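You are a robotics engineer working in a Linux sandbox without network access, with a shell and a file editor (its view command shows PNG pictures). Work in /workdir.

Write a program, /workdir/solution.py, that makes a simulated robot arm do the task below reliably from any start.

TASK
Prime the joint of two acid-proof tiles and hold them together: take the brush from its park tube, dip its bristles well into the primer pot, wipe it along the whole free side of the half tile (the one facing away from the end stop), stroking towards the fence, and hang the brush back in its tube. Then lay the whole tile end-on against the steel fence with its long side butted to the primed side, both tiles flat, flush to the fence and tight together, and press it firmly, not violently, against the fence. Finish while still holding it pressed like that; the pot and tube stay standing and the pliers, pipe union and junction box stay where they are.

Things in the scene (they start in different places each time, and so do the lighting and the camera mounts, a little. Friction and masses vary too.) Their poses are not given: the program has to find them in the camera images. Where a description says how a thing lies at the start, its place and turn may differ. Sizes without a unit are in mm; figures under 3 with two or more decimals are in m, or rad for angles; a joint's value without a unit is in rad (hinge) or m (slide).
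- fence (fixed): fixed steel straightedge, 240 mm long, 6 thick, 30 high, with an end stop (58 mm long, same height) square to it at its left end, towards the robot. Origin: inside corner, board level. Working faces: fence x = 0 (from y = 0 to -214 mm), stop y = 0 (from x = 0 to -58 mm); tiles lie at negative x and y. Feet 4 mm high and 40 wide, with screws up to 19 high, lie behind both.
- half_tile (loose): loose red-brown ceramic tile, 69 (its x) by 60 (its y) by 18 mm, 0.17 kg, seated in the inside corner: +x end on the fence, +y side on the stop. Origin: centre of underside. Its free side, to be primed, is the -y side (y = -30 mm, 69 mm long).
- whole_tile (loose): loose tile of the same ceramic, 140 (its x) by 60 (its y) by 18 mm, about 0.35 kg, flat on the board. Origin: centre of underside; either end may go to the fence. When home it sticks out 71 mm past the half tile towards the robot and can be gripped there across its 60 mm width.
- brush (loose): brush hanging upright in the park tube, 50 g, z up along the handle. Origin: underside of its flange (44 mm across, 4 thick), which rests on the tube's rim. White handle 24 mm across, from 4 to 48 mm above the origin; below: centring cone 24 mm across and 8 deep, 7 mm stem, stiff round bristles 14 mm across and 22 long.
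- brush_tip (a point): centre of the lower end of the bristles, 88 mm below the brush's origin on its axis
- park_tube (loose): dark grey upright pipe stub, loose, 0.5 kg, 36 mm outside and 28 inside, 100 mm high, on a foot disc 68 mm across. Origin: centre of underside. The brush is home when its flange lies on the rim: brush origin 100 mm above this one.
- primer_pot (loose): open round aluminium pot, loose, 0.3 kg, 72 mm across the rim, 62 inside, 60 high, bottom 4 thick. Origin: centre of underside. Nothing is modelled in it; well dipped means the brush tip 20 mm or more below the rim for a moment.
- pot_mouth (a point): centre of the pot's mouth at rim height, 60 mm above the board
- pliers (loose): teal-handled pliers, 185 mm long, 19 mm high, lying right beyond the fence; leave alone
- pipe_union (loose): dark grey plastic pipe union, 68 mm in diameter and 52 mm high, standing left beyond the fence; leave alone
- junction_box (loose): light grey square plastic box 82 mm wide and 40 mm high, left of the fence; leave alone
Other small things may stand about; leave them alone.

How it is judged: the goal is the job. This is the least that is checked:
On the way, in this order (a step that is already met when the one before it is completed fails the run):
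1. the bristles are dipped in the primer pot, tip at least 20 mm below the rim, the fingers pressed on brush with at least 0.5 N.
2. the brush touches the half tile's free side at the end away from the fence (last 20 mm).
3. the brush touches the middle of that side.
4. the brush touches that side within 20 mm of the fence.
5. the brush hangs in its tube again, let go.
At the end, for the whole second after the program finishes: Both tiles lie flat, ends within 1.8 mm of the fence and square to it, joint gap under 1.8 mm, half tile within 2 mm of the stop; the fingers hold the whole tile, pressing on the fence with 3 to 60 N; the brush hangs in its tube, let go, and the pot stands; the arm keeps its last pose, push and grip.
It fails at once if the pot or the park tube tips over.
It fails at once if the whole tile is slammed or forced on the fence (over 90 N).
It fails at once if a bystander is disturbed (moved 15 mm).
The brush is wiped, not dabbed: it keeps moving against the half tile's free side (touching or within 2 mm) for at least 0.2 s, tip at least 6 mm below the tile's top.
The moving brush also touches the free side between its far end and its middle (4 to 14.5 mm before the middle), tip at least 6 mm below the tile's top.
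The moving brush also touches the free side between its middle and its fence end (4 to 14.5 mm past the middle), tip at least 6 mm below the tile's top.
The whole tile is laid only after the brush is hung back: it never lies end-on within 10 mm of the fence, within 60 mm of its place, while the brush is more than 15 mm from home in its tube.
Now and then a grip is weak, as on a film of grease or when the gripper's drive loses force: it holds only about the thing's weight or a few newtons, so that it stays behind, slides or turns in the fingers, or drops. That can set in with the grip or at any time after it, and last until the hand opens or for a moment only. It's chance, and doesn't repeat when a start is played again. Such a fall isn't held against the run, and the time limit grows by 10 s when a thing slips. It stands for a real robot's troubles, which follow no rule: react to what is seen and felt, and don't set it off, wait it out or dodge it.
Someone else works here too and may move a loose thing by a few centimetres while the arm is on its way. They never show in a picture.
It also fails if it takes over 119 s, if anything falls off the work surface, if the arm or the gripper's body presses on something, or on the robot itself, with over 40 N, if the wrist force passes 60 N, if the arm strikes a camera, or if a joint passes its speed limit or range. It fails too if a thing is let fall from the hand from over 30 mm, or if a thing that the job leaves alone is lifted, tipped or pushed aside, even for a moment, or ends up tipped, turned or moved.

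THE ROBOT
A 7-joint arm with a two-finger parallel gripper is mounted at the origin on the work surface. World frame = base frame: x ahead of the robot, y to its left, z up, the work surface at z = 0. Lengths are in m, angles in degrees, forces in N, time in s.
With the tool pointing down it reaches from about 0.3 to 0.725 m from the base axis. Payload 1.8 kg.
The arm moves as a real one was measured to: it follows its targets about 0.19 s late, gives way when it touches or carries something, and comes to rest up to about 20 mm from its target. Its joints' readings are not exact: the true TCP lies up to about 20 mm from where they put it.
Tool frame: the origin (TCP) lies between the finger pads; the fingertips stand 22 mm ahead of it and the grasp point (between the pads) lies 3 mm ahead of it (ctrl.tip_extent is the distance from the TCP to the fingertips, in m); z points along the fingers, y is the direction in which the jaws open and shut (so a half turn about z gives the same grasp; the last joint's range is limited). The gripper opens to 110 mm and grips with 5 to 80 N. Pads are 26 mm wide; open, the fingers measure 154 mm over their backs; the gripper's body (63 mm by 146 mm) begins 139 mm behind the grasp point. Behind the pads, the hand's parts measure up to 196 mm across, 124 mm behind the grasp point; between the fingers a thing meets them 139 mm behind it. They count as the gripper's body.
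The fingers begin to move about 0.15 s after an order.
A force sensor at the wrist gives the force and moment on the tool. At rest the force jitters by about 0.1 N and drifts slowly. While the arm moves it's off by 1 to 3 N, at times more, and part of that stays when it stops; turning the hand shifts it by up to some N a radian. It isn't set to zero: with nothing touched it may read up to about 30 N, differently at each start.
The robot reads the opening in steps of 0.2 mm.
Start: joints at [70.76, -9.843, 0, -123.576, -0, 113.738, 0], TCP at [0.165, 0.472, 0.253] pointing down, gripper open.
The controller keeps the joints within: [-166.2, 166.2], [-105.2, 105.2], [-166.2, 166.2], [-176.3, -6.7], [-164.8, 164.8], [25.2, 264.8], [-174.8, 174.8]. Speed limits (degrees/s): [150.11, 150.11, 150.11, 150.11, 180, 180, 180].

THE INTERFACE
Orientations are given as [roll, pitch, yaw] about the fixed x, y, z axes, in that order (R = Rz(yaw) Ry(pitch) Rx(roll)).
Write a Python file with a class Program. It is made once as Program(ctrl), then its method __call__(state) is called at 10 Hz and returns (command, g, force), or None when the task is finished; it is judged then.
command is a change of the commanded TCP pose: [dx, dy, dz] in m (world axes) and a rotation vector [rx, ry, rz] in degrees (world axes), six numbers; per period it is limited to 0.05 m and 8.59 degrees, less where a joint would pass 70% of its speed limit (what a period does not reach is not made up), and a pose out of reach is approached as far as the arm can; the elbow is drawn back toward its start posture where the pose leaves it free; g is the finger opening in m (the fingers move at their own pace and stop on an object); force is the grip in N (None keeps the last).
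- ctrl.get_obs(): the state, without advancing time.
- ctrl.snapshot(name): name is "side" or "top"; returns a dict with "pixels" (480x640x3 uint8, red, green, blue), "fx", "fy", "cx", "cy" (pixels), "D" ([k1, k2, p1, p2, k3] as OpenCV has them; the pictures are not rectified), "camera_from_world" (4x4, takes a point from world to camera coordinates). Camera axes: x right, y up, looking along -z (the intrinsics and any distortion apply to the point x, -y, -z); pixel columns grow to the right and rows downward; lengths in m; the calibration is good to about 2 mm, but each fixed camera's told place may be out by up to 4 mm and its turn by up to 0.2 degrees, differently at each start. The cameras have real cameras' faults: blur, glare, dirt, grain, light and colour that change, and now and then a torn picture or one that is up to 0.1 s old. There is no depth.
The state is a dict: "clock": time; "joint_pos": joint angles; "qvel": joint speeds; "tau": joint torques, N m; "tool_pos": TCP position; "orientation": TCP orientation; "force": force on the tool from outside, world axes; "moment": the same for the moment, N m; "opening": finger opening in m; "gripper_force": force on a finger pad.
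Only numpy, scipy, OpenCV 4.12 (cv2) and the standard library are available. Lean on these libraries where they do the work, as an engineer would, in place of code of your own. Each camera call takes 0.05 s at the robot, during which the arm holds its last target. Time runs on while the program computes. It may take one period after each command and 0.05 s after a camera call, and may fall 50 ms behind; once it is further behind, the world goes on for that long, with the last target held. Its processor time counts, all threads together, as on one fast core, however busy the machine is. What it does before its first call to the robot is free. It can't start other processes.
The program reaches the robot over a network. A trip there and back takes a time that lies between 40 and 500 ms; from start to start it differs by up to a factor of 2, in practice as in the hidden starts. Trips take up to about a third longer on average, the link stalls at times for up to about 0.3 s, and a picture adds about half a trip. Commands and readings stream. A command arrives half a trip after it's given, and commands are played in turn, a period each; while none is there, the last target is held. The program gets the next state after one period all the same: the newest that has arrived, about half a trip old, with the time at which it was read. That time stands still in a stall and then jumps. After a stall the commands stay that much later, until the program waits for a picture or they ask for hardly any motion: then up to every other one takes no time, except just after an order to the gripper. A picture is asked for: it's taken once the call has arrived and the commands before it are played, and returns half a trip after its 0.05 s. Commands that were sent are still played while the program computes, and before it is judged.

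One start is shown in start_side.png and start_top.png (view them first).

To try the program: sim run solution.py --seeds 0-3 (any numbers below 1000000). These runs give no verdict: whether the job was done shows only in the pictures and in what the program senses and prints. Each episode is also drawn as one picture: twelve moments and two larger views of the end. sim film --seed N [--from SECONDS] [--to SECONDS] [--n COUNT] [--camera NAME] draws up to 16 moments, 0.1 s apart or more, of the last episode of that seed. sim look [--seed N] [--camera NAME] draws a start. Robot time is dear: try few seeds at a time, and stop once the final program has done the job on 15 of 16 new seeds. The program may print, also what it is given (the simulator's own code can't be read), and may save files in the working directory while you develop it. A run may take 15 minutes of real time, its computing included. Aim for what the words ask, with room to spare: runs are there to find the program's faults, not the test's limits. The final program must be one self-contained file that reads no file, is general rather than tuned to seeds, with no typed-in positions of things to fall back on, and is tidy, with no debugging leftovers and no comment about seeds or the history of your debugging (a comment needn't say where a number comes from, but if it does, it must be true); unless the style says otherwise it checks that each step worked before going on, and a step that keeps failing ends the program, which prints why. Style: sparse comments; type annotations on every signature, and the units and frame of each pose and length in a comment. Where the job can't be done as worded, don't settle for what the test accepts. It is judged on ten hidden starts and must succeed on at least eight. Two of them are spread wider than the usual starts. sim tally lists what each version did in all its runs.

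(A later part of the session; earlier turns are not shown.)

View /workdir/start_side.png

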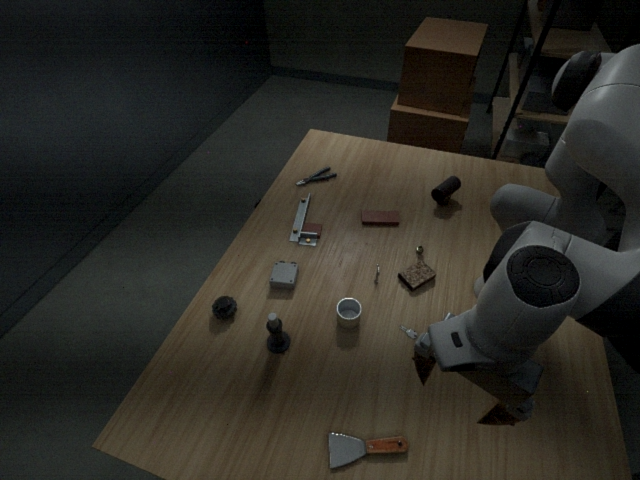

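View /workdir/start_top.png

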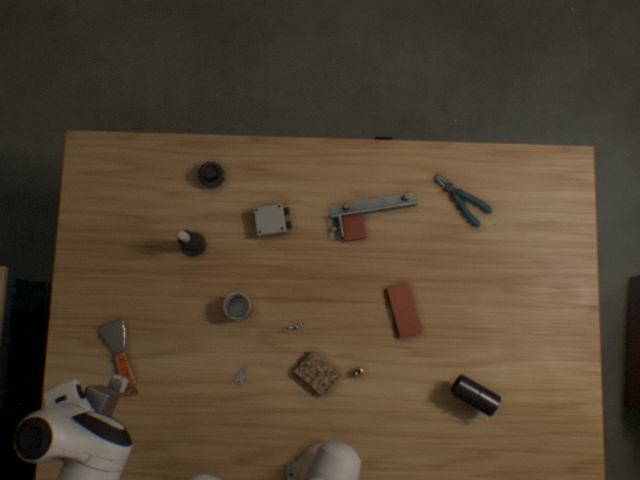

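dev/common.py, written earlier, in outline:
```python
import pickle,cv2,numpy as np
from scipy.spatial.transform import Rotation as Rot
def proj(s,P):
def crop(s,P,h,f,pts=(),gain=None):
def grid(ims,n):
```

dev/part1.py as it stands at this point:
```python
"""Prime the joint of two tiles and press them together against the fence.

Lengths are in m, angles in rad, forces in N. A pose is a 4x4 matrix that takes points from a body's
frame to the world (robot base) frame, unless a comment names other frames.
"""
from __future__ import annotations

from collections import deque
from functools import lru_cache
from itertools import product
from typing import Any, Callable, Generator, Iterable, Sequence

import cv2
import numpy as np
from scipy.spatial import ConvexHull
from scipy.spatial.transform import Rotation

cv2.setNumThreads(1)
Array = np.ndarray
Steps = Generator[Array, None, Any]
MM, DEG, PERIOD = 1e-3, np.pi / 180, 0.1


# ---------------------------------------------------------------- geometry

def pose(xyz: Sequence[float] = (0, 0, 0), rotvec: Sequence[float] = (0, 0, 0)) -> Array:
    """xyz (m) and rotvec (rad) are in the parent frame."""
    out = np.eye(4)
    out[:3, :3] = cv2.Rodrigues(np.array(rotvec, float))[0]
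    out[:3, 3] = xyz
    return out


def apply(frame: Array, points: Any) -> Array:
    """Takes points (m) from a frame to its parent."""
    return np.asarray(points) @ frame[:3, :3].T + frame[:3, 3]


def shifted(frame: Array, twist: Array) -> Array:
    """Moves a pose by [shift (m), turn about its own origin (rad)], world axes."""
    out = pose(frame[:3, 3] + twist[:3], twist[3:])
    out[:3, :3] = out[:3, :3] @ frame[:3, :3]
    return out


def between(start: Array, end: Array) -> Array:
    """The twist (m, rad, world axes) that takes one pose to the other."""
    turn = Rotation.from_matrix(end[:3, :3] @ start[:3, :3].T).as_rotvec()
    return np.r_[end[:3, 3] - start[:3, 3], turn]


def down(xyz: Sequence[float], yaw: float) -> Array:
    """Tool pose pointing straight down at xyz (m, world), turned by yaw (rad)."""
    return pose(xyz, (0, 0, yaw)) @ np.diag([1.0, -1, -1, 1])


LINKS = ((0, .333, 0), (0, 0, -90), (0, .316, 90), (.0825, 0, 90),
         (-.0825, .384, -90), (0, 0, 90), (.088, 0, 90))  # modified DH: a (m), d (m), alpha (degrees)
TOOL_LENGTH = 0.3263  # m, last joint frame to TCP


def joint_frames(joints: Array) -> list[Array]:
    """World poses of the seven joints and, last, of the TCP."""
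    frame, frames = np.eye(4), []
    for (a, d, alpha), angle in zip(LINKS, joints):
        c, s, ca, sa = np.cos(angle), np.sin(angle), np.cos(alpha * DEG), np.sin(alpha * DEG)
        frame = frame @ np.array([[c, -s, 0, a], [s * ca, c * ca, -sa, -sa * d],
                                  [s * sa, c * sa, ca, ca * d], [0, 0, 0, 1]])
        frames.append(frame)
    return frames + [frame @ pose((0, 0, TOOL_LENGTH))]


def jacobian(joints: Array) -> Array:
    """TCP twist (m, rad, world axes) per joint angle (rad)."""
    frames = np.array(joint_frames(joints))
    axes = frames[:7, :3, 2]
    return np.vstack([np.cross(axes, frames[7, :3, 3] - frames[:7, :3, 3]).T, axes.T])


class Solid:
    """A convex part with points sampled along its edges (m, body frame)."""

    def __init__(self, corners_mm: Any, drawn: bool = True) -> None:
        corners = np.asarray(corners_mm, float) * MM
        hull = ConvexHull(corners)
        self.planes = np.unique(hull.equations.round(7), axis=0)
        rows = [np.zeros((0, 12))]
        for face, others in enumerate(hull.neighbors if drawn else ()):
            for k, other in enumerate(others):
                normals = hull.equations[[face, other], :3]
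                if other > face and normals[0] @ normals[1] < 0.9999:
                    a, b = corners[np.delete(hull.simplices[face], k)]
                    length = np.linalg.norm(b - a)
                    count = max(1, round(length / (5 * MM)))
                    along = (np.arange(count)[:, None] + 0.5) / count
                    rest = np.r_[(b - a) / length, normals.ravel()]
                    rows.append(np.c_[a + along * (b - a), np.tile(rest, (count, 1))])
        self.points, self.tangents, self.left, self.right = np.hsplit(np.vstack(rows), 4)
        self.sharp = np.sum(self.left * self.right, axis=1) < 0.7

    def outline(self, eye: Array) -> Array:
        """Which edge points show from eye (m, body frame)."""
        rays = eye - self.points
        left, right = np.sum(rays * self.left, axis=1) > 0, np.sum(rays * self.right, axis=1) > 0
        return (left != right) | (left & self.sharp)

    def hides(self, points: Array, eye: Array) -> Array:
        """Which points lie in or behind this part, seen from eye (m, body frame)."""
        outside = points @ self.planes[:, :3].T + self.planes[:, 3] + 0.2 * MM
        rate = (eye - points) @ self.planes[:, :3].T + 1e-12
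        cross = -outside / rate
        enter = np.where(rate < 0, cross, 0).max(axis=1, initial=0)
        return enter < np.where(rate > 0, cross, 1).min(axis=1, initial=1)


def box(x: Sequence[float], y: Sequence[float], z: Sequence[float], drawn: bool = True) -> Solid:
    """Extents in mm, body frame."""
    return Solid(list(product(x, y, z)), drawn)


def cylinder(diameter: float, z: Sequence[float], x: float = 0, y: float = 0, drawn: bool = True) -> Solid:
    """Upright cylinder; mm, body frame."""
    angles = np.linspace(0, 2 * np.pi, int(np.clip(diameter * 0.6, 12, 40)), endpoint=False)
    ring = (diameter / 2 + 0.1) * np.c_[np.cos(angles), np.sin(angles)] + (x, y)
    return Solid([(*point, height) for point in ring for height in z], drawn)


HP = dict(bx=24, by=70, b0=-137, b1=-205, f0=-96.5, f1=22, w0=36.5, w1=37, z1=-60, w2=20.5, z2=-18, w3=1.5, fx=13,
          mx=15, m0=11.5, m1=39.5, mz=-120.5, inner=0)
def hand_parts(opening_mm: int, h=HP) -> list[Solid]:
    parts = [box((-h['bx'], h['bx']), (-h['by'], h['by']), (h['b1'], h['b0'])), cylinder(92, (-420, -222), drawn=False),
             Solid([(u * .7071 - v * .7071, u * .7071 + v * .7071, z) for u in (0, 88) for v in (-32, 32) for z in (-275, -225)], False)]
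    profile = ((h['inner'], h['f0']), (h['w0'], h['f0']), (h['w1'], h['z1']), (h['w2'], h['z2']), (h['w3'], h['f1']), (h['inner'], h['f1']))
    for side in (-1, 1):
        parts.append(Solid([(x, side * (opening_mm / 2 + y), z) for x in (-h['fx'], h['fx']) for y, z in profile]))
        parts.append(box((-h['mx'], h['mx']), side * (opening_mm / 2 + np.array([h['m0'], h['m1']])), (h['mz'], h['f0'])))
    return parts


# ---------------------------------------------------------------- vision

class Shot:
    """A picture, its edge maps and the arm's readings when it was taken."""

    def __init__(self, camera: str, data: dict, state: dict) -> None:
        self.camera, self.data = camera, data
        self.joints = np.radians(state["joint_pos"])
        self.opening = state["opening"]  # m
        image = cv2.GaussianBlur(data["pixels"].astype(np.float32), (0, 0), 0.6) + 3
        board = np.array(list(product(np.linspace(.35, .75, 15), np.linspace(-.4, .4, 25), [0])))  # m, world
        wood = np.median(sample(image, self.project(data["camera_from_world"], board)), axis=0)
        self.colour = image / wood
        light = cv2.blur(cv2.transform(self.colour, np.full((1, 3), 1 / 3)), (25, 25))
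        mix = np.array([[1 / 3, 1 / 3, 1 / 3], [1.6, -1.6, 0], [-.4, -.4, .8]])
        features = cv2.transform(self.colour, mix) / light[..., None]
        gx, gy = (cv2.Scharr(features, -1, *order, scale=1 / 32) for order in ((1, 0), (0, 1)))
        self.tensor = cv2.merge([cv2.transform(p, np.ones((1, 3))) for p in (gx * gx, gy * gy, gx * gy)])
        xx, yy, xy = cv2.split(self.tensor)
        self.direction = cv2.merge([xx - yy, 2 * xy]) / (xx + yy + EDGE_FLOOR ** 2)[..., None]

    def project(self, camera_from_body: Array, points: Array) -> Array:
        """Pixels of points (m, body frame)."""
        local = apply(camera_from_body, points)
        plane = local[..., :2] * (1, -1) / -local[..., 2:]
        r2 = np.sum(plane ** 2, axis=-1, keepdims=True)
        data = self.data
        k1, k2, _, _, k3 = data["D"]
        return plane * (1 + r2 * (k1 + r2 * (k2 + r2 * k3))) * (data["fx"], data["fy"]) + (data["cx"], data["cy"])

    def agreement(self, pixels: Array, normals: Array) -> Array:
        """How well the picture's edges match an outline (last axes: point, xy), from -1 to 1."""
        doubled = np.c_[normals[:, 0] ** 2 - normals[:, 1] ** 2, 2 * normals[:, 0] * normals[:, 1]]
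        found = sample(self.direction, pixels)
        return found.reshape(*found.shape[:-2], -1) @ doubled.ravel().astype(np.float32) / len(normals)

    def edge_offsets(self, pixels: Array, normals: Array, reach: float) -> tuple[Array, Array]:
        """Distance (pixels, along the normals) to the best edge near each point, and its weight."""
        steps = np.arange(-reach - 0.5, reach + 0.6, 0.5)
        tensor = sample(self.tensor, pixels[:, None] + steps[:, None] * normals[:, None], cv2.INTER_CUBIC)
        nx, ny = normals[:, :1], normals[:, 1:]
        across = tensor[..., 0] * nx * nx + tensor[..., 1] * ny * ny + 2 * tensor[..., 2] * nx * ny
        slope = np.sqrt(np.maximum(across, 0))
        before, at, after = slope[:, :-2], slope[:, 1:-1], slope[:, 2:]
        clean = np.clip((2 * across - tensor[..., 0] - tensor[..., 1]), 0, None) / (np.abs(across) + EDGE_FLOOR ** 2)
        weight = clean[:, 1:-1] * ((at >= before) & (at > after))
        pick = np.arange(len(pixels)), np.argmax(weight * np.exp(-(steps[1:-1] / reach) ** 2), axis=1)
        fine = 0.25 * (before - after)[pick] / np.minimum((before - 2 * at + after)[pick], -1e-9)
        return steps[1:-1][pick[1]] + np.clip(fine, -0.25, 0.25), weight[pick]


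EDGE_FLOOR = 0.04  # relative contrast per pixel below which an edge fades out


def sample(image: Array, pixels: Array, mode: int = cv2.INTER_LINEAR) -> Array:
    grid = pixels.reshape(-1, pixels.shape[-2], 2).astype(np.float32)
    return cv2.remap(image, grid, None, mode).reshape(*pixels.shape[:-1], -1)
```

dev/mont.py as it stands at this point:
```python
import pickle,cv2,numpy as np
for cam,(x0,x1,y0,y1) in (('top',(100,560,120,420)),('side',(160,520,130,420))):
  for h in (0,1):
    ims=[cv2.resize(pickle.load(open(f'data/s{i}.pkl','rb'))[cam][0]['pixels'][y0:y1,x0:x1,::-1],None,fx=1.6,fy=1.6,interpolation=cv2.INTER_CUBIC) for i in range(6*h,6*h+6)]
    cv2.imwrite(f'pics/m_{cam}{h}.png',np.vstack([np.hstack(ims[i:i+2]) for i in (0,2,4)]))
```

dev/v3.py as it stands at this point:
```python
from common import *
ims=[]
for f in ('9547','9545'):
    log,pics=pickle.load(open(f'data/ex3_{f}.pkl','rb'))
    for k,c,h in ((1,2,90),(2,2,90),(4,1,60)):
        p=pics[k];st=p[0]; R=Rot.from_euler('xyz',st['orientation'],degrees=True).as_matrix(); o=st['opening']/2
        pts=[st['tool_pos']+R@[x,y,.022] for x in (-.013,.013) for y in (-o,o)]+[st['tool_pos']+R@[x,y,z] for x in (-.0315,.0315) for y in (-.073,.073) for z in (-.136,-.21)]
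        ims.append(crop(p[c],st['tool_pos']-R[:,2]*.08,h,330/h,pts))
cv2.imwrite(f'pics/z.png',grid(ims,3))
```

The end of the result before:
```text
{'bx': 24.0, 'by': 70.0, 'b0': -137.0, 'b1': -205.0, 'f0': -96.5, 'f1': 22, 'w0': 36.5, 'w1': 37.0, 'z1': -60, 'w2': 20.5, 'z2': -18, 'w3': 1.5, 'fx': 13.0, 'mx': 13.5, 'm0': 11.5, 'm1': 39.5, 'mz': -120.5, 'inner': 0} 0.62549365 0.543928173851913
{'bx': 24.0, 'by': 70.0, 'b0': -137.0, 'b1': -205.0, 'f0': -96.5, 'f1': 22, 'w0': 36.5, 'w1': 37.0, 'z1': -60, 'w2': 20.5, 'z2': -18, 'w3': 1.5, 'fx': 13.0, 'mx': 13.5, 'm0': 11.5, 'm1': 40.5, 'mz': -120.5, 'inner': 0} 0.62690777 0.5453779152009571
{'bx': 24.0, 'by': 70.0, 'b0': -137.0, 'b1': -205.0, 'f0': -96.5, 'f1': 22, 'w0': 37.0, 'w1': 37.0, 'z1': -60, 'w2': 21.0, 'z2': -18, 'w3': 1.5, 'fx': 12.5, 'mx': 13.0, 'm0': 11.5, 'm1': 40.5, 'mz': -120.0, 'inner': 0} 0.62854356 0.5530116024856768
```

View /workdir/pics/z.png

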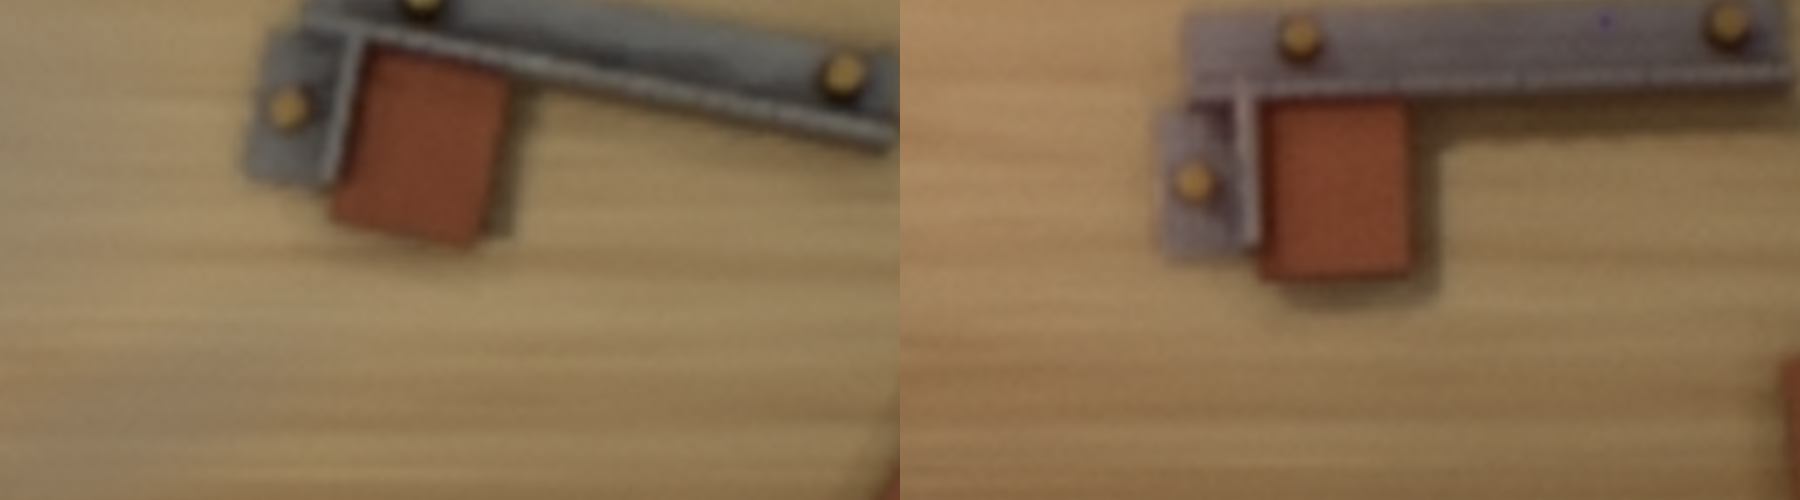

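```bash
cd /workdir; python3 - <<'E'
s=open('dev/part1.py').read()
a=s.index('HP = dict'); b=s.index('# ---------------------------------------------------------------- vision')
s=s[:a]+'''@lru_cache(maxsize=None)
def hand_parts(opening: int) -> list[Solid]:
    """The hand as the cameras see it; mm, tool frame."""
    profile = ((0, -96.5), (37, -96.5), (37, -60), (21, -18), (1.5, 22), (0, 22))
    parts = list(PALM)
    for side in (-1, 1):
        parts.append(Solid([(x, side * (opening / 2 + y), z) for x in (-12.7, 12.7) for y, z in profile]))
        parts.append(box((-13, 13), side * (opening / 2 + np.array([11.5, 40.5])), (-120, -96.5)))
    return parts


# Shapes in mm, each in its own frame. Parts that are not drawn only hide others.
PALM = [box((-24, 24), (-70, 70), (-205, -137)), cylinder(96, (-440, -222), drawn=False),
        Solid([((u - v) * .707, (u + v) * .707, z) for u, v, z in product((0, 88), (-32, 32), (-275, -225))], False)]
FENCE = [box((0, 6), (-214, 26), (0, 30)), box((-58, 0), (0, 6), (0, 30)), box((6, 40), (-214, 26), (0, 4)),
         box((-58, 0), (6, 40), (0, 4)), box((-69, 0), (-60, 0), (0, 18))]
TILE = [box((-70, 70), (-30, 30), (0, 18))]
POT = [cylinder(70, (0, 60))]
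TUBE = [cylinder(68, (0, 6)), cylinder(36, (6, 100))]
PARKED = TUBE + [cylinder(44, (100, 104)), cylinder(24, (104, 148))]
BRUSH = [cylinder(44, (0, 4)), cylinder(24, (4, 48)), cylinder(7, (-66, -8)), cylinder(14, (-88, -66))]


'''+s[b:]
open('dev/part1.py','w').write(s)
E
cat > dev/part2.py <<'E'


class Trouble(Exception):
    """A step did not work."""


class Scene:
    """Kalman filter over joint offsets, camera errors and the things' poses, fed by edges in pictures."""

    PRIOR = {  # standard deviations (m, rad)
        "joints": [0.8 * DEG] * 7,
        "side": [2.5 * MM] * 3 + [0.13 * DEG] * 3,
        "top": [2.5 * MM] * 3 + [0.13 * DEG] * 3,
        "slack": [0.7 * MM] * 3,  # what the joint offsets leave unexplained, world
        "fence": [0.02, 0.02, 5 * DEG],  # x, y, yaw, world
        "tile": [0.02, 0.02, 5 * DEG],
        "tube": [0.02, 0.02],
        "pot": [0.02, 0.02],
        "held": [3 * MM, 0.1 * MM, 3 * MM, 0.1 * DEG, 3 * DEG, 0.1 * DEG],  # shift from the expected grip, tool frame
    }

    def __init__(self) -> None:
        ends = np.cumsum([len(sigma) for sigma in self.PRIOR.values()])
        self.index = {name: np.arange(end - len(self.PRIOR[name]), end) for name, end in zip(self.PRIOR, ends)}
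        self.mean = np.zeros(ends[-1])
        self.cov = np.diag(np.concatenate(list(self.PRIOR.values())) ** 2)
        self.grip = np.eye(4)  # expected pose of the held thing in the tool frame

    def get(self, name: str) -> Array:
        return self.mean[self.index[name]]

    def reset(self, name: str, value: Any = None) -> None:
        """Forgets how well a quantity was known."""
        index = self.index[name]
        self.cov[index, :] = self.cov[:, index] = 0
        self.cov[index, index] = np.square(self.PRIOR[name])
        if value is not None:
            self.mean[index] = value

    def place(self, name: str, joints: Array | None = None, mean: Array | None = None) -> Array:
        """World pose of a thing, of the hand, or of what the hand holds."""
        mean = self.mean if mean is None else mean
        if name == "held":
            slip = mean[self.index["held"]]
            return self.place("hand", joints, mean) @ pose(slip[:3], slip[3:]) @ self.grip
        if name == "hand":
            return pose(mean[self.index["slack"]]) @ joint_frames(joints + mean[self.index["joints"]])[7]
        x, y, *yaw = mean[self.index[name]]
        return pose((x, y, 0), (0, 0, sum(yaw)))

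    def view(self, shot: Shot, mean: Array | None = None) -> Array:
        """Corrected camera-from-world transform."""
        error = (self.mean if mean is None else mean)[self.index[shot.camera]]
        return pose(error[:3], error[3:]) @ shot.data["camera_from_world"]

    def pixels(self, shot: Shot, name: str, points: Any, mean: Array | None = None) -> Array:
        """Pixels of points (m, the named thing's frame)."""
        return shot.project(self.view(shot, mean) @ self.place(name, shot.joints, mean), points)

    def outline(self, shot: Shot, name: str, parts: list[Solid], mean: Array) -> tuple[Array, Array, Array]:
        """Visible edge points (m, body frame), their pixels and their normals in the picture."""
        body = self.place(name, shot.joints, mean)
        camera = self.view(shot, mean) @ body
        eye = np.linalg.inv(camera)[:3, 3]
        shown = [part.outline(eye) for part in parts]
        points = np.vstack([part.points[mask] for part, mask in zip(parts, shown)])
        tangents = np.vstack([part.tangents[mask] for part, mask in zip(parts, shown)])
        hidden = np.any([part.hides(points, eye) for part in parts], axis=0)
        if name != "hand":
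            to_tool = np.linalg.inv(self.place("hand", shot.joints, mean)) @ body
            for part in hand_parts(round(shot.opening / MM)):
                hidden |= part.hides(apply(to_tool, points), apply(to_tool, eye))
        pixels = shot.project(camera, points)
        along = shot.project(camera, points + MM * tangents) - pixels
        length = np.linalg.norm(along, axis=1)
        keep = ~hidden & (length > 0.3 * length.max()) & np.all((pixels > 4) & (pixels < (635, 475)), axis=1)
        return points[keep], pixels[keep], (along[:, ::-1] * (-1, 1) / length[:, None])[keep]

    def match(self, shot: Shot, name: str, parts: list[Solid], radius: float, mean: Array | None = None,
              step: float = 1.0) -> tuple[float, Array]:
        """Best agreement of a thing's outline within radius (pixels), and the shift (pixels) that gives it."""
        _, pixels, normals = self.outline(shot, name, parts, self.mean if mean is None else mean)
        if len(pixels) < 12:
            return 0.0, np.zeros(2)
        few = slice(None, None, 1 + len(pixels) // 130)
        line = np.arange(-(radius // step), radius // step + 1, dtype=np.float32) * step
        shifts = np.dstack(np.meshgrid(line, line)).reshape(-1, 2)
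        scores = shot.agreement(pixels[few].astype(np.float32) + shifts[:, None], normals[few])
        return float(scores.max()), shifts[scores.argmax()]

    def slopes(self, function: Callable[[Array], Array], mean: Array, names: Iterable[str]) -> Array:
        """Derivatives of a function of the state; the last axis runs over the state."""
        base = function(mean)
        out = np.zeros((*base.shape, len(mean)))
        for i in np.concatenate([self.index[name] for name in names]):
            nudged = mean.copy()
            nudged[i] += 1e-5
            out[..., i] = (function(nudged) - base) / 1e-5
        return out

    def observe(self, shot: Shot, name: str, parts: list[Solid], radius: float,
                trials: Iterable[Any] = (0,), least: float = 0.3) -> float:
        """Fits a thing's edges and updates the filter; returns the agreement, or 0 if it is under least.

        trials are changes of the thing's own state to start from; radius is in pixels.
        """
        own = {"hand": ["joints", "slack"], "held": ["joints", "slack", "held"]}.get(name, [name])
        starts = []
        for trial in trials:
            mean = self.mean.copy()
            mean[self.index[own[-1]]] += trial
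            starts.append((*self.match(shot, name, parts, radius, mean), mean))
        score, shift, mean = max(starts, key=lambda start: start[0])
        if score < 0.7 * least:
            return 0.0
        prior = np.linalg.inv(self.cov)
        for reach in (2.5, 2.0, 1.5):
            points, pixels, normals = self.outline(shot, name, parts, mean)
            if len(points) < 12:
                return 0.0
            offsets, weight = shot.edge_offsets(pixels + shift, normals, reach)
            offsets += normals @ shift
            slopes = self.slopes(lambda state: self.pixels(shot, name, points, state), mean, own + [shot.camera])
            rows = np.c_[np.einsum("pa,pas->ps", normals, slopes), normals]
            offsets += rows[:, :-2] @ (mean - self.mean)
            misfit = offsets - rows[:, :-2] @ (mean - self.mean) - normals @ shift
            for _ in range(4):
                weighted = rows.T * weight / (1 + (misfit / 0.6) ** 2) / EDGE_NOISE ** 2
                information = weighted @ rows + block_diag(prior, np.eye(2) / VIEW_NOISE ** 2)
                change = np.linalg.solve(information, weighted @ offsets)
                misfit = offsets - rows @ change
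            mean, shift = self.mean + change[:-2], change[-2:]
        _, pixels, normals = self.outline(shot, name, parts, mean)
        score = float(shot.agreement(pixels + shift, normals)) if len(pixels) >= 12 else 0.0
        if score < least:
            return 0.0
        self.mean, self.cov = mean, np.linalg.inv(information)[:-2, :-2]
        return score

    def constrain(self, gap: Callable[[Array], Array], sigma: float) -> None:
        """Updates the filter with a touch: gap (m), a function of the state, is zero."""
        row = self.slopes(gap, self.mean, self.index)
        gain = self.cov @ row / (row @ self.cov @ row + sigma ** 2)
        self.mean = self.mean - gain * gap(self.mean)
        self.cov = self.cov - np.outer(gain, row @ self.cov)

    def on_board(self, shot: Shot, pixels: Array, height: float) -> Array:
        """World xy (m) of what shows at these pixels, if it lies at this height (m)."""
        data, frame = shot.data, np.linalg.inv(self.view(shot))
        matrix = np.array([[data["fx"], 0, data["cx"]], [0, data["fy"], data["cy"]], [0, 0, 1]])
        plane = cv2.undistortPoints(np.reshape(pixels, (-1, 1, 2)).astype(float), matrix, data["D"])[:, 0]
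        rays = np.c_[plane * (1, -1), -np.ones(len(plane))] @ frame[:3, :3].T
        return frame[:2, 3] + rays[:, :2] * (height - frame[2, 3]) / rays[:, 2:]

    def refine(self, shot: Shot, name: str, parts: list[Solid], guess: Array, radius: float,
               step: float = 1.0) -> tuple[float, Array]:
        """Agreement and state (m, rad, world) of the best match near a guess; the filter is not changed."""
        mean = self.mean.copy()
        mean[self.index[name]] = guess
        score, shift = self.match(shot, name, parts, radius, mean, step)
        centre = np.mean([part.points.mean(axis=0) for part in parts], axis=0)
        pixel = self.pixels(shot, name, centre, mean)
        before, after = self.on_board(shot, np.array([pixel, pixel + shift]), centre[2])
        return score, np.r_[guess[:2] + after - before, guess[2:]]

    def shade(self, shot: Shot, name: str, guess: Array, radius: float, height: float) -> float:
        """Blue brightness of a level disc (m, on a thing's axis) over that of the board around the thing."""
        mean = self.mean.copy()
        mean[self.index[name]] = guess
        angles = np.linspace(0, 2 * np.pi, 24, endpoint=False)
        ring = np.c_[np.cos(angles), np.sin(angles), np.zeros(24)]
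        disc, board = (np.median(sample(shot.colour, self.pixels(shot, name, points, mean))[:, 2])
                       for points in (ring * radius + (0, 0, height), ring * 0.055))
        return float(disc / max(board, 1e-3))

    def red_patches(self, top: Shot) -> list[tuple[Array, float]]:
        """[x, y, yaw of the long axis] (m, rad, world) and length (m) of each tile-coloured patch."""
        redness = cv2.GaussianBlur(np.log(top.colour[..., 0] / top.colour[..., 1]), (0, 0), 1)
        level = cv2.medianBlur(np.clip(redness * 150 + 100, 0, 255).astype(np.uint8), 75)
        mask = (redness * 150 + 100 - level > 0.2 * 150).astype(np.uint8)
        mask = cv2.morphologyEx(mask, cv2.MORPH_OPEN, np.ones((7, 7), np.uint8))
        patches = []
        for contour in cv2.findContours(mask, cv2.RETR_EXTERNAL, cv2.CHAIN_APPROX_NONE)[0]:
            centre, size, angle = cv2.minAreaRect(self.on_board(top, contour, 0.018).astype(np.float32))
            yaw = (angle + (90 if size[1] > size[0] else 0) + 90) % 180 - 90
            if min(size) > 0.035 and max(size) < 0.2 and 0.25 < np.hypot(*centre) < 0.85:
                patches.append((np.r_[centre, yaw * DEG], max(size)))
        return patches

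    def guesses(self, top: Shot, name: str, parts: list[Solid]) -> list[Array]:
        """Likely states (m, rad, world) of a thing, from the top picture alone."""
        if name == "tile":
            return [guess for guess, length in self.red_patches(top) if length > 0.1]
        if name == "fence":
            found = []
            for patch, length in self.red_patches(top):
                corners = [np.r_[apply(pose((*patch[:2], 0), (0, 0, yaw)), (.0345, .03, 0))[:2], yaw]
                           for yaw in np.arange(-45, 46, 3) * DEG if length < 0.1]
                found += sorted((self.refine(top, name, parts, corner, 3) for corner in corners),
                                key=lambda match: -match[0])[:1]
        else:
            cells = product(np.arange(0.3, 0.8, 0.11), np.arange(-0.5, 0.6, 0.11))
            found = [self.refine(top, name, parts, np.array(cell), 24, 1.5) for cell in cells]
        return [guess for _, guess in sorted(found, key=lambda match: -match[0])[:8]]

    def find(self, top: Shot, side: Shot, name: str, parts: list[Solid]) -> None:
        """Searches the whole board for a thing."""
        def merit(guess: Array) -> float:
            score = self.refine(top, name, parts, guess, 2)[0] + self.refine(side, name, parts, guess, 5)[0]
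            if name == "pot":
                score += min(0.0, np.log(self.shade(top, name, guess, 0.022, 0.04) / 0.9))
            if name == "tube":
                score += min(0.0, np.log(self.shade(top, name, guess, 0.005, 0.148) / 1.1))
            return score

        guesses = self.guesses(top, name, parts)
        if DEBUG: print(name, [(g.round(3), round(merit(g), 2)) for g in sorted(guesses, key=merit)[::-1][:4]])
        if not guesses:
            raise Trouble(f"the {name} is not in the top picture")
        self.reset(name, max(guesses, key=merit))
        scores = [self.observe(shot, name, parts, 5, least=0.25) for shot in (top, side)]
        if DEBUG: print('   ', np.round(scores, 2))
        if not all(scores):
            raise Trouble(f"the {name} does not show in both pictures")
E
sed -i 's/^from scipy.spatial import ConvexHull/from scipy.linalg import block_diag\n&/; s/^EDGE_FLOOR = .*/&\nEDGE_NOISE, VIEW_NOISE = 0.9, 0.25  # pixels: of one edge point, and common to a whole outline\nDEBUG = False/' dev/part1.py
cat > dev/t1.py <<'E'
from common import *
import time,sys
exec(open('dev/part1.py').read()+open('dev/part2.py').read())
np.set_printoptions(precision=3,suppress=True,linewidth=200)
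def draw(s,u,h,f):
    c=(u.max(0)+u.min(0))/2; M=np.array([[f,0,f*(h-c[0])],[0,f,f*(h-c[1])]],float)
    im=cv2.warpAffine(s.data['pixels'][:,:,::-1],M,(int(round(2*h*f)),)*2,flags=cv2.INTER_CUBIC)
    im=np.clip(im*(130/max(np.median(im),1)),0,255).astype(np.uint8)
    for p in u: cv2.circle(im,tuple((M@np.r_[p,1]).round().astype(int)),1,(0,255,0),-1)
    return im
OBJ=(('fence',FENCE),('tile',TILE),('tube',PARKED),('pot',POT))
if __name__=='__main__':
  DEBUG=True; ims=[]
  for i in range(12):
    d=pickle.load(open(f'data/s{i}.pkl','rb')); t0=time.time(); sc=Scene(); top=Shot('top',d['top'][0],d['st']); side=Shot('side',d['side'][0],d['st'])
    print('seed',i)
    for n,p in OBJ:
        try: sc.find(top,side,n,p)
        except Trouble as e: print('!!!',e)
    print(time.time()-t0,sc.get('side')*1e3,sc.get('top')*1e3)
    if i in (0,4,9):
      for s in (top,side):
        for n,p in OBJ: ims.append(draw(s,sc.outline(s,n,p,sc.mean)[1],52 if n=='fence' else 32,320/(104 if n=='fence' else 64)))
  cv2.imwrite('pics/z.png',grid(ims,6))
E
python3 dev/t1.py | sed 's/array//g; s/np.float64//g'
```

View /workdir/pics/z.png

```text
seed 0
fence [(([ 0.721, -0.044, -0.209]), 1.28), (([ 0.113,  0.551, -0.419]), 0.32)]
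    [0.72 0.61]
tile [(([ 0.565, -0.304, -0.528]), 1.59)]
    [0.81 0.77]
tube [(([0.516, 0.38 ]), 1.42), (([0.504, 0.187]), (0.49)), (([0.765, 0.282]), (0.43)), (([0.63 , 0.222]), 0.38)]
    [0.71 0.76]
pot [(([0.5  , 0.184]), 1.5), (([0.63 , 0.221]), 0.73), (([0.63 , 0.221]), 0.72), (([0.516, 0.38 ]), (0.37))]
    [0.8  0.71]
1.328134298324585 [ 1.528 -1.028 -1.623 -1.689 -0.445  1.384] [-0.867  1.246  0.384  1.427  0.706 -1.636]
seed 1
fence [(([ 0.696, -0.009,  0.157]), 1.34)]
    [0.73 0.66]
tile [(([ 0.513, -0.3  , -0.05 ]), 1.69)]
    [0.86 0.83]
tube [(([0.528, 0.286]), 1.46), (([0.634, 0.254]), 0.5), (([0.77 , 0.315]), 0.44), (([0.276, 0.031]), (0.21))]
    [0.76 0.71]
pot [(([0.634, 0.249]), 1.24), (([0.659, 0.127]), 0.71), (([ 0.66 , -0.057]), (0.37)), (([ 0.672, -0.05 ]), (0.36))]
    [0.71 0.49]
1.2053287029266357 [-0.027  1.164 -1.927  0.48  -0.193  0.039] [-1.849 -0.567  1.203 -0.27   2.196  0.152]
seed 2
fence [(([ 0.687, -0.003, -0.157]), 1.27)]
    [0.7  0.61]
tile [(([ 0.384, -0.355, -0.548]), 1.55)]
    [0.82 0.72]
tube [(([0.54 , 0.377]), 1.46), (([0.43 , 0.377]), 0.56), (([ 0.642, -0.023]), (-0.13)), (([ 0.644, -0.014]), (-0.13))]
    [0.73 0.75]
pot [(([0.43 , 0.369]), (1.22)), (([ 0.648, -0.016]), (0.41)), (([ 0.35 , -0.328]), (0.25)), (([0.537, 0.373]), (0.21))]
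    [0.72 0.8 ]
1.032447338104248 [-0.541 -1.683 -2.084 -1.163  0.538  0.17 ] [ 0.019 -0.252  2.275 -0.349 -0.455 -0.045]
seed 3
fence [(([ 0.699, -0.042,  0.   ]), 1.18), (([0.801, 0.267, 0.105]), 0.42)]
    [0.63 0.57]
tile [(([ 0.525, -0.289,  0.102]), 1.56)]
    [0.81 0.77]
tube [(([0.384, 0.327]), 1.48), (([0.385, 0.325]), 1.44), (([0.504, 0.379]), 0.58), (([0.641, 0.201]), 0.44)]
    [0.75 0.74]
pot [(([0.508, 0.371]), 1.52), (([0.642, 0.194]), 0.78), (([ 0.655, -0.068]), (0.4)), (([ 0.483, -0.292]), (0.35))]
    [0.75 0.77]
1.3033509254455566 [ 0.153 -0.976  0.353  1.04  -0.052  0.455] [ 0.683  0.378 -0.08   0.691 -1.237 -0.317]
seed 4
fence [(([ 0.552,  0.134, -0.157]), 1.29)]
    [0.74 0.59]
tile [(([ 0.414, -0.362,  0.153]), 1.67)]
    [0.85 0.79]
tube [(([0.491, 0.415]), 1.43), (([0.493, 0.424]), (1.28)), (([0.635, 0.225]), 0.41), (([0.383, 0.253]), (0.37))]
    [0.71 0.74]
pot [(([0.378, 0.248]), (1.33)), (([0.631, 0.228]), 0.75), (([0.633, 0.227]), 0.75), (([0.488, 0.422]), (0.47))]
    [0.7  0.64]
1.7314200401306152 [ 0.254 -0.274 -1.154 -2.114  2.326  1.266] [-0.504 -0.241 -1.729 -0.119 -0.169 -2.575]
seed 5
fence [(([ 0.657,  0.056, -0.105]), 1.32)]
    [0.71 0.64]
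tile [(([ 0.379, -0.274, -0.227]), 1.63)]
    [0.84 0.8 ]
tube [(([0.631, 0.322]), 1.34), (([0.629, 0.32 ]), 1.33), (([0.342, 0.342]), 0.66), (([0.347, 0.34 ]), 0.66)]
    [0.62 0.73]
pot [(([0.339, 0.377]), (1.47)), (([0.719, 0.311]), (0.7)), (([0.617, 0.021]), (0.54)), (([0.626, 0.319]), (0.4))]
    [0.73 0.75]
1.0495805740356445 [ 0.865  0.28  -0.643 -0.741  1.487  1.195] [-0.844  0.405 -0.932 -0.038 -0.001 -2.314]
seed 6
fence [(([ 0.533, -0.041, -0.052]), 1.34)]
    [0.74 0.62]
tile [(([ 0.467, -0.479,  0.422]), 1.6)]
    [0.82 0.79]
tube [(([0.532, 0.404]), 1.43), (([0.371, 0.355]), 0.56), (([0.362, 0.355]), 0.53), (([ 0.509, -0.014]), 0.38)]
    [0.71 0.76]
pot [(([0.364, 0.35 ]), 1.54), (([0.37, 0.35]), (1.53)), (([ 0.492, -0.068]), (0.46)), (([ 0.5  , -0.451]), (0.34))]
    [0.78 0.78]
1.1358964443206787 [-0.586  0.318  0.944 -0.873  0.703 -0.882] [ 0.642 -0.368 -0.109 -0.13  -1.     0.512]
seed 7
fence [(([ 0.602, -0.025, -0.105]), 1.26)]
    [0.73 0.55]
tile [(([ 0.543, -0.407, -0.327]), 1.52)]
    [0.8  0.74]
tube [(([0.447, 0.327]), 1.38), (([0.444, 0.327]), 1.35), (([0.593, 0.268]), 0.47), (([ 0.548, -0.051]), (0.23))]
    [0.71 0.71]
pot [(([0.586, 0.261]), 1.44), (([0.593, 0.264]), (1.36)), (([ 0.552, -0.047]), (0.57)), (([ 0.563, -0.049]), (0.46))]
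    [0.74 0.7 ]
1.1022436618804932 [-0.55  -0.765 -0.368 -0.452 -0.022  0.115] [ 0.47  -0.518 -1.916 -0.374 -0.522  0.305]
seed 8
fence [(([0.614, 0.014, 0.105]), 1.34), (([0.288, 0.569, 0.105]), 0.31)]
    [0.76 0.61]
tile [(([ 0.563, -0.397, -0.407]), 1.6)]
    [0.84 0.77]
tube [(([0.455, 0.431]), 1.44), (([0.452, 0.433]), 1.43), (([0.455, 0.434]), 1.43), (([0.458, 0.435]), 1.42)]
    [0.75 0.72]
pot [(([0.442, 0.288]), 1.49), (([ 0.577, -0.022]), (0.59)), (([ 0.575, -0.02 ]), (0.55)), (([0.454, 0.429]), (0.53))]
    [0.83 0.59]
1.5175132751464844 [ 1.37   1.014 -0.044 -0.567  0.45   1.363] [-0.983  0.865 -0.606  0.537  1.262 -2.185]
seed 9
fence [(([0.565, 0.124, 0.105]), 1.31)]
    [0.67 0.67]
tile [(([ 0.401, -0.384, -0.58 ]), 1.54)]
    [0.79 0.76]
tube [(([0.403, 0.294]), 1.39), (([0.614, 0.278]), (0.37)), (([0.766, 0.315]), (0.37)), (([0.529, 0.086]), (0.14))]
    [0.69 0.73]
pot [(([0.605, 0.274]), (1.01)), (([0.668, 0.176]), 0.7), (([0.527, 0.094]), (0.57)), (([0.525, 0.083]), (0.51))]
    [0.67 0.66]
1.0582294464111328 [ 0.806 -2.365 -1.773 -2.641  0.423  1.969] [ 0.12   0.955 -0.143  0.859 -0.702 -2.209]
seed 10
fence [(([ 0.659, -0.001, -0.157]), 1.35)]
    [0.75 0.64]
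tile [(([ 0.434, -0.202, -0.474]), 1.64)]
    [0.84 0.8 ]
tube [(([0.526, 0.22 ]), 1.44), (([0.525, 0.222]), 1.43), (([0.524, 0.388]), 0.58), (([ 0.613, -0.024]), (-0.06))]
    [0.78 0.71]
pot [(([0.524, 0.384]), 1.41), (([0.638, 0.169]), 0.82), (([ 0.615, -0.017]), (0.38)), (([ 0.612, -0.027]), (0.35))]
    [0.72 0.68]
1.0559351444244385 [ 0.401 -1.581 -1.233 -2.074  1.029  1.682] [ 0.171  0.531  1.007  0.472  0.033 -2.208]
seed 11
fence [(([ 0.597,  0.13 , -0.209]), 1.32)]
    [0.74 0.6 ]
tile [(([ 0.614, -0.297,  0.23 ]), 1.63)]
    [0.81 0.83]
tube [(([0.466, 0.275]), 1.25), (([0.468, 0.277]), 1.25), (([0.43, 0.12]), 0.63), (([0.43 , 0.114]), 0.62)]
    [0.59 0.68]
pot [(([0.426, 0.115]), 1.34), (([0.427, 0.115]), 1.32), (([0.462, 0.273]), 0.98), (([0.463, 0.271]), 0.98)]
    [0.7  0.61]
1.0835158824920654 [-1.161  0.495 -1.235 -0.85   1.472 -0.116] [-0.713 -1.489 -0.819 -2.269  0.966 -0.155]
```

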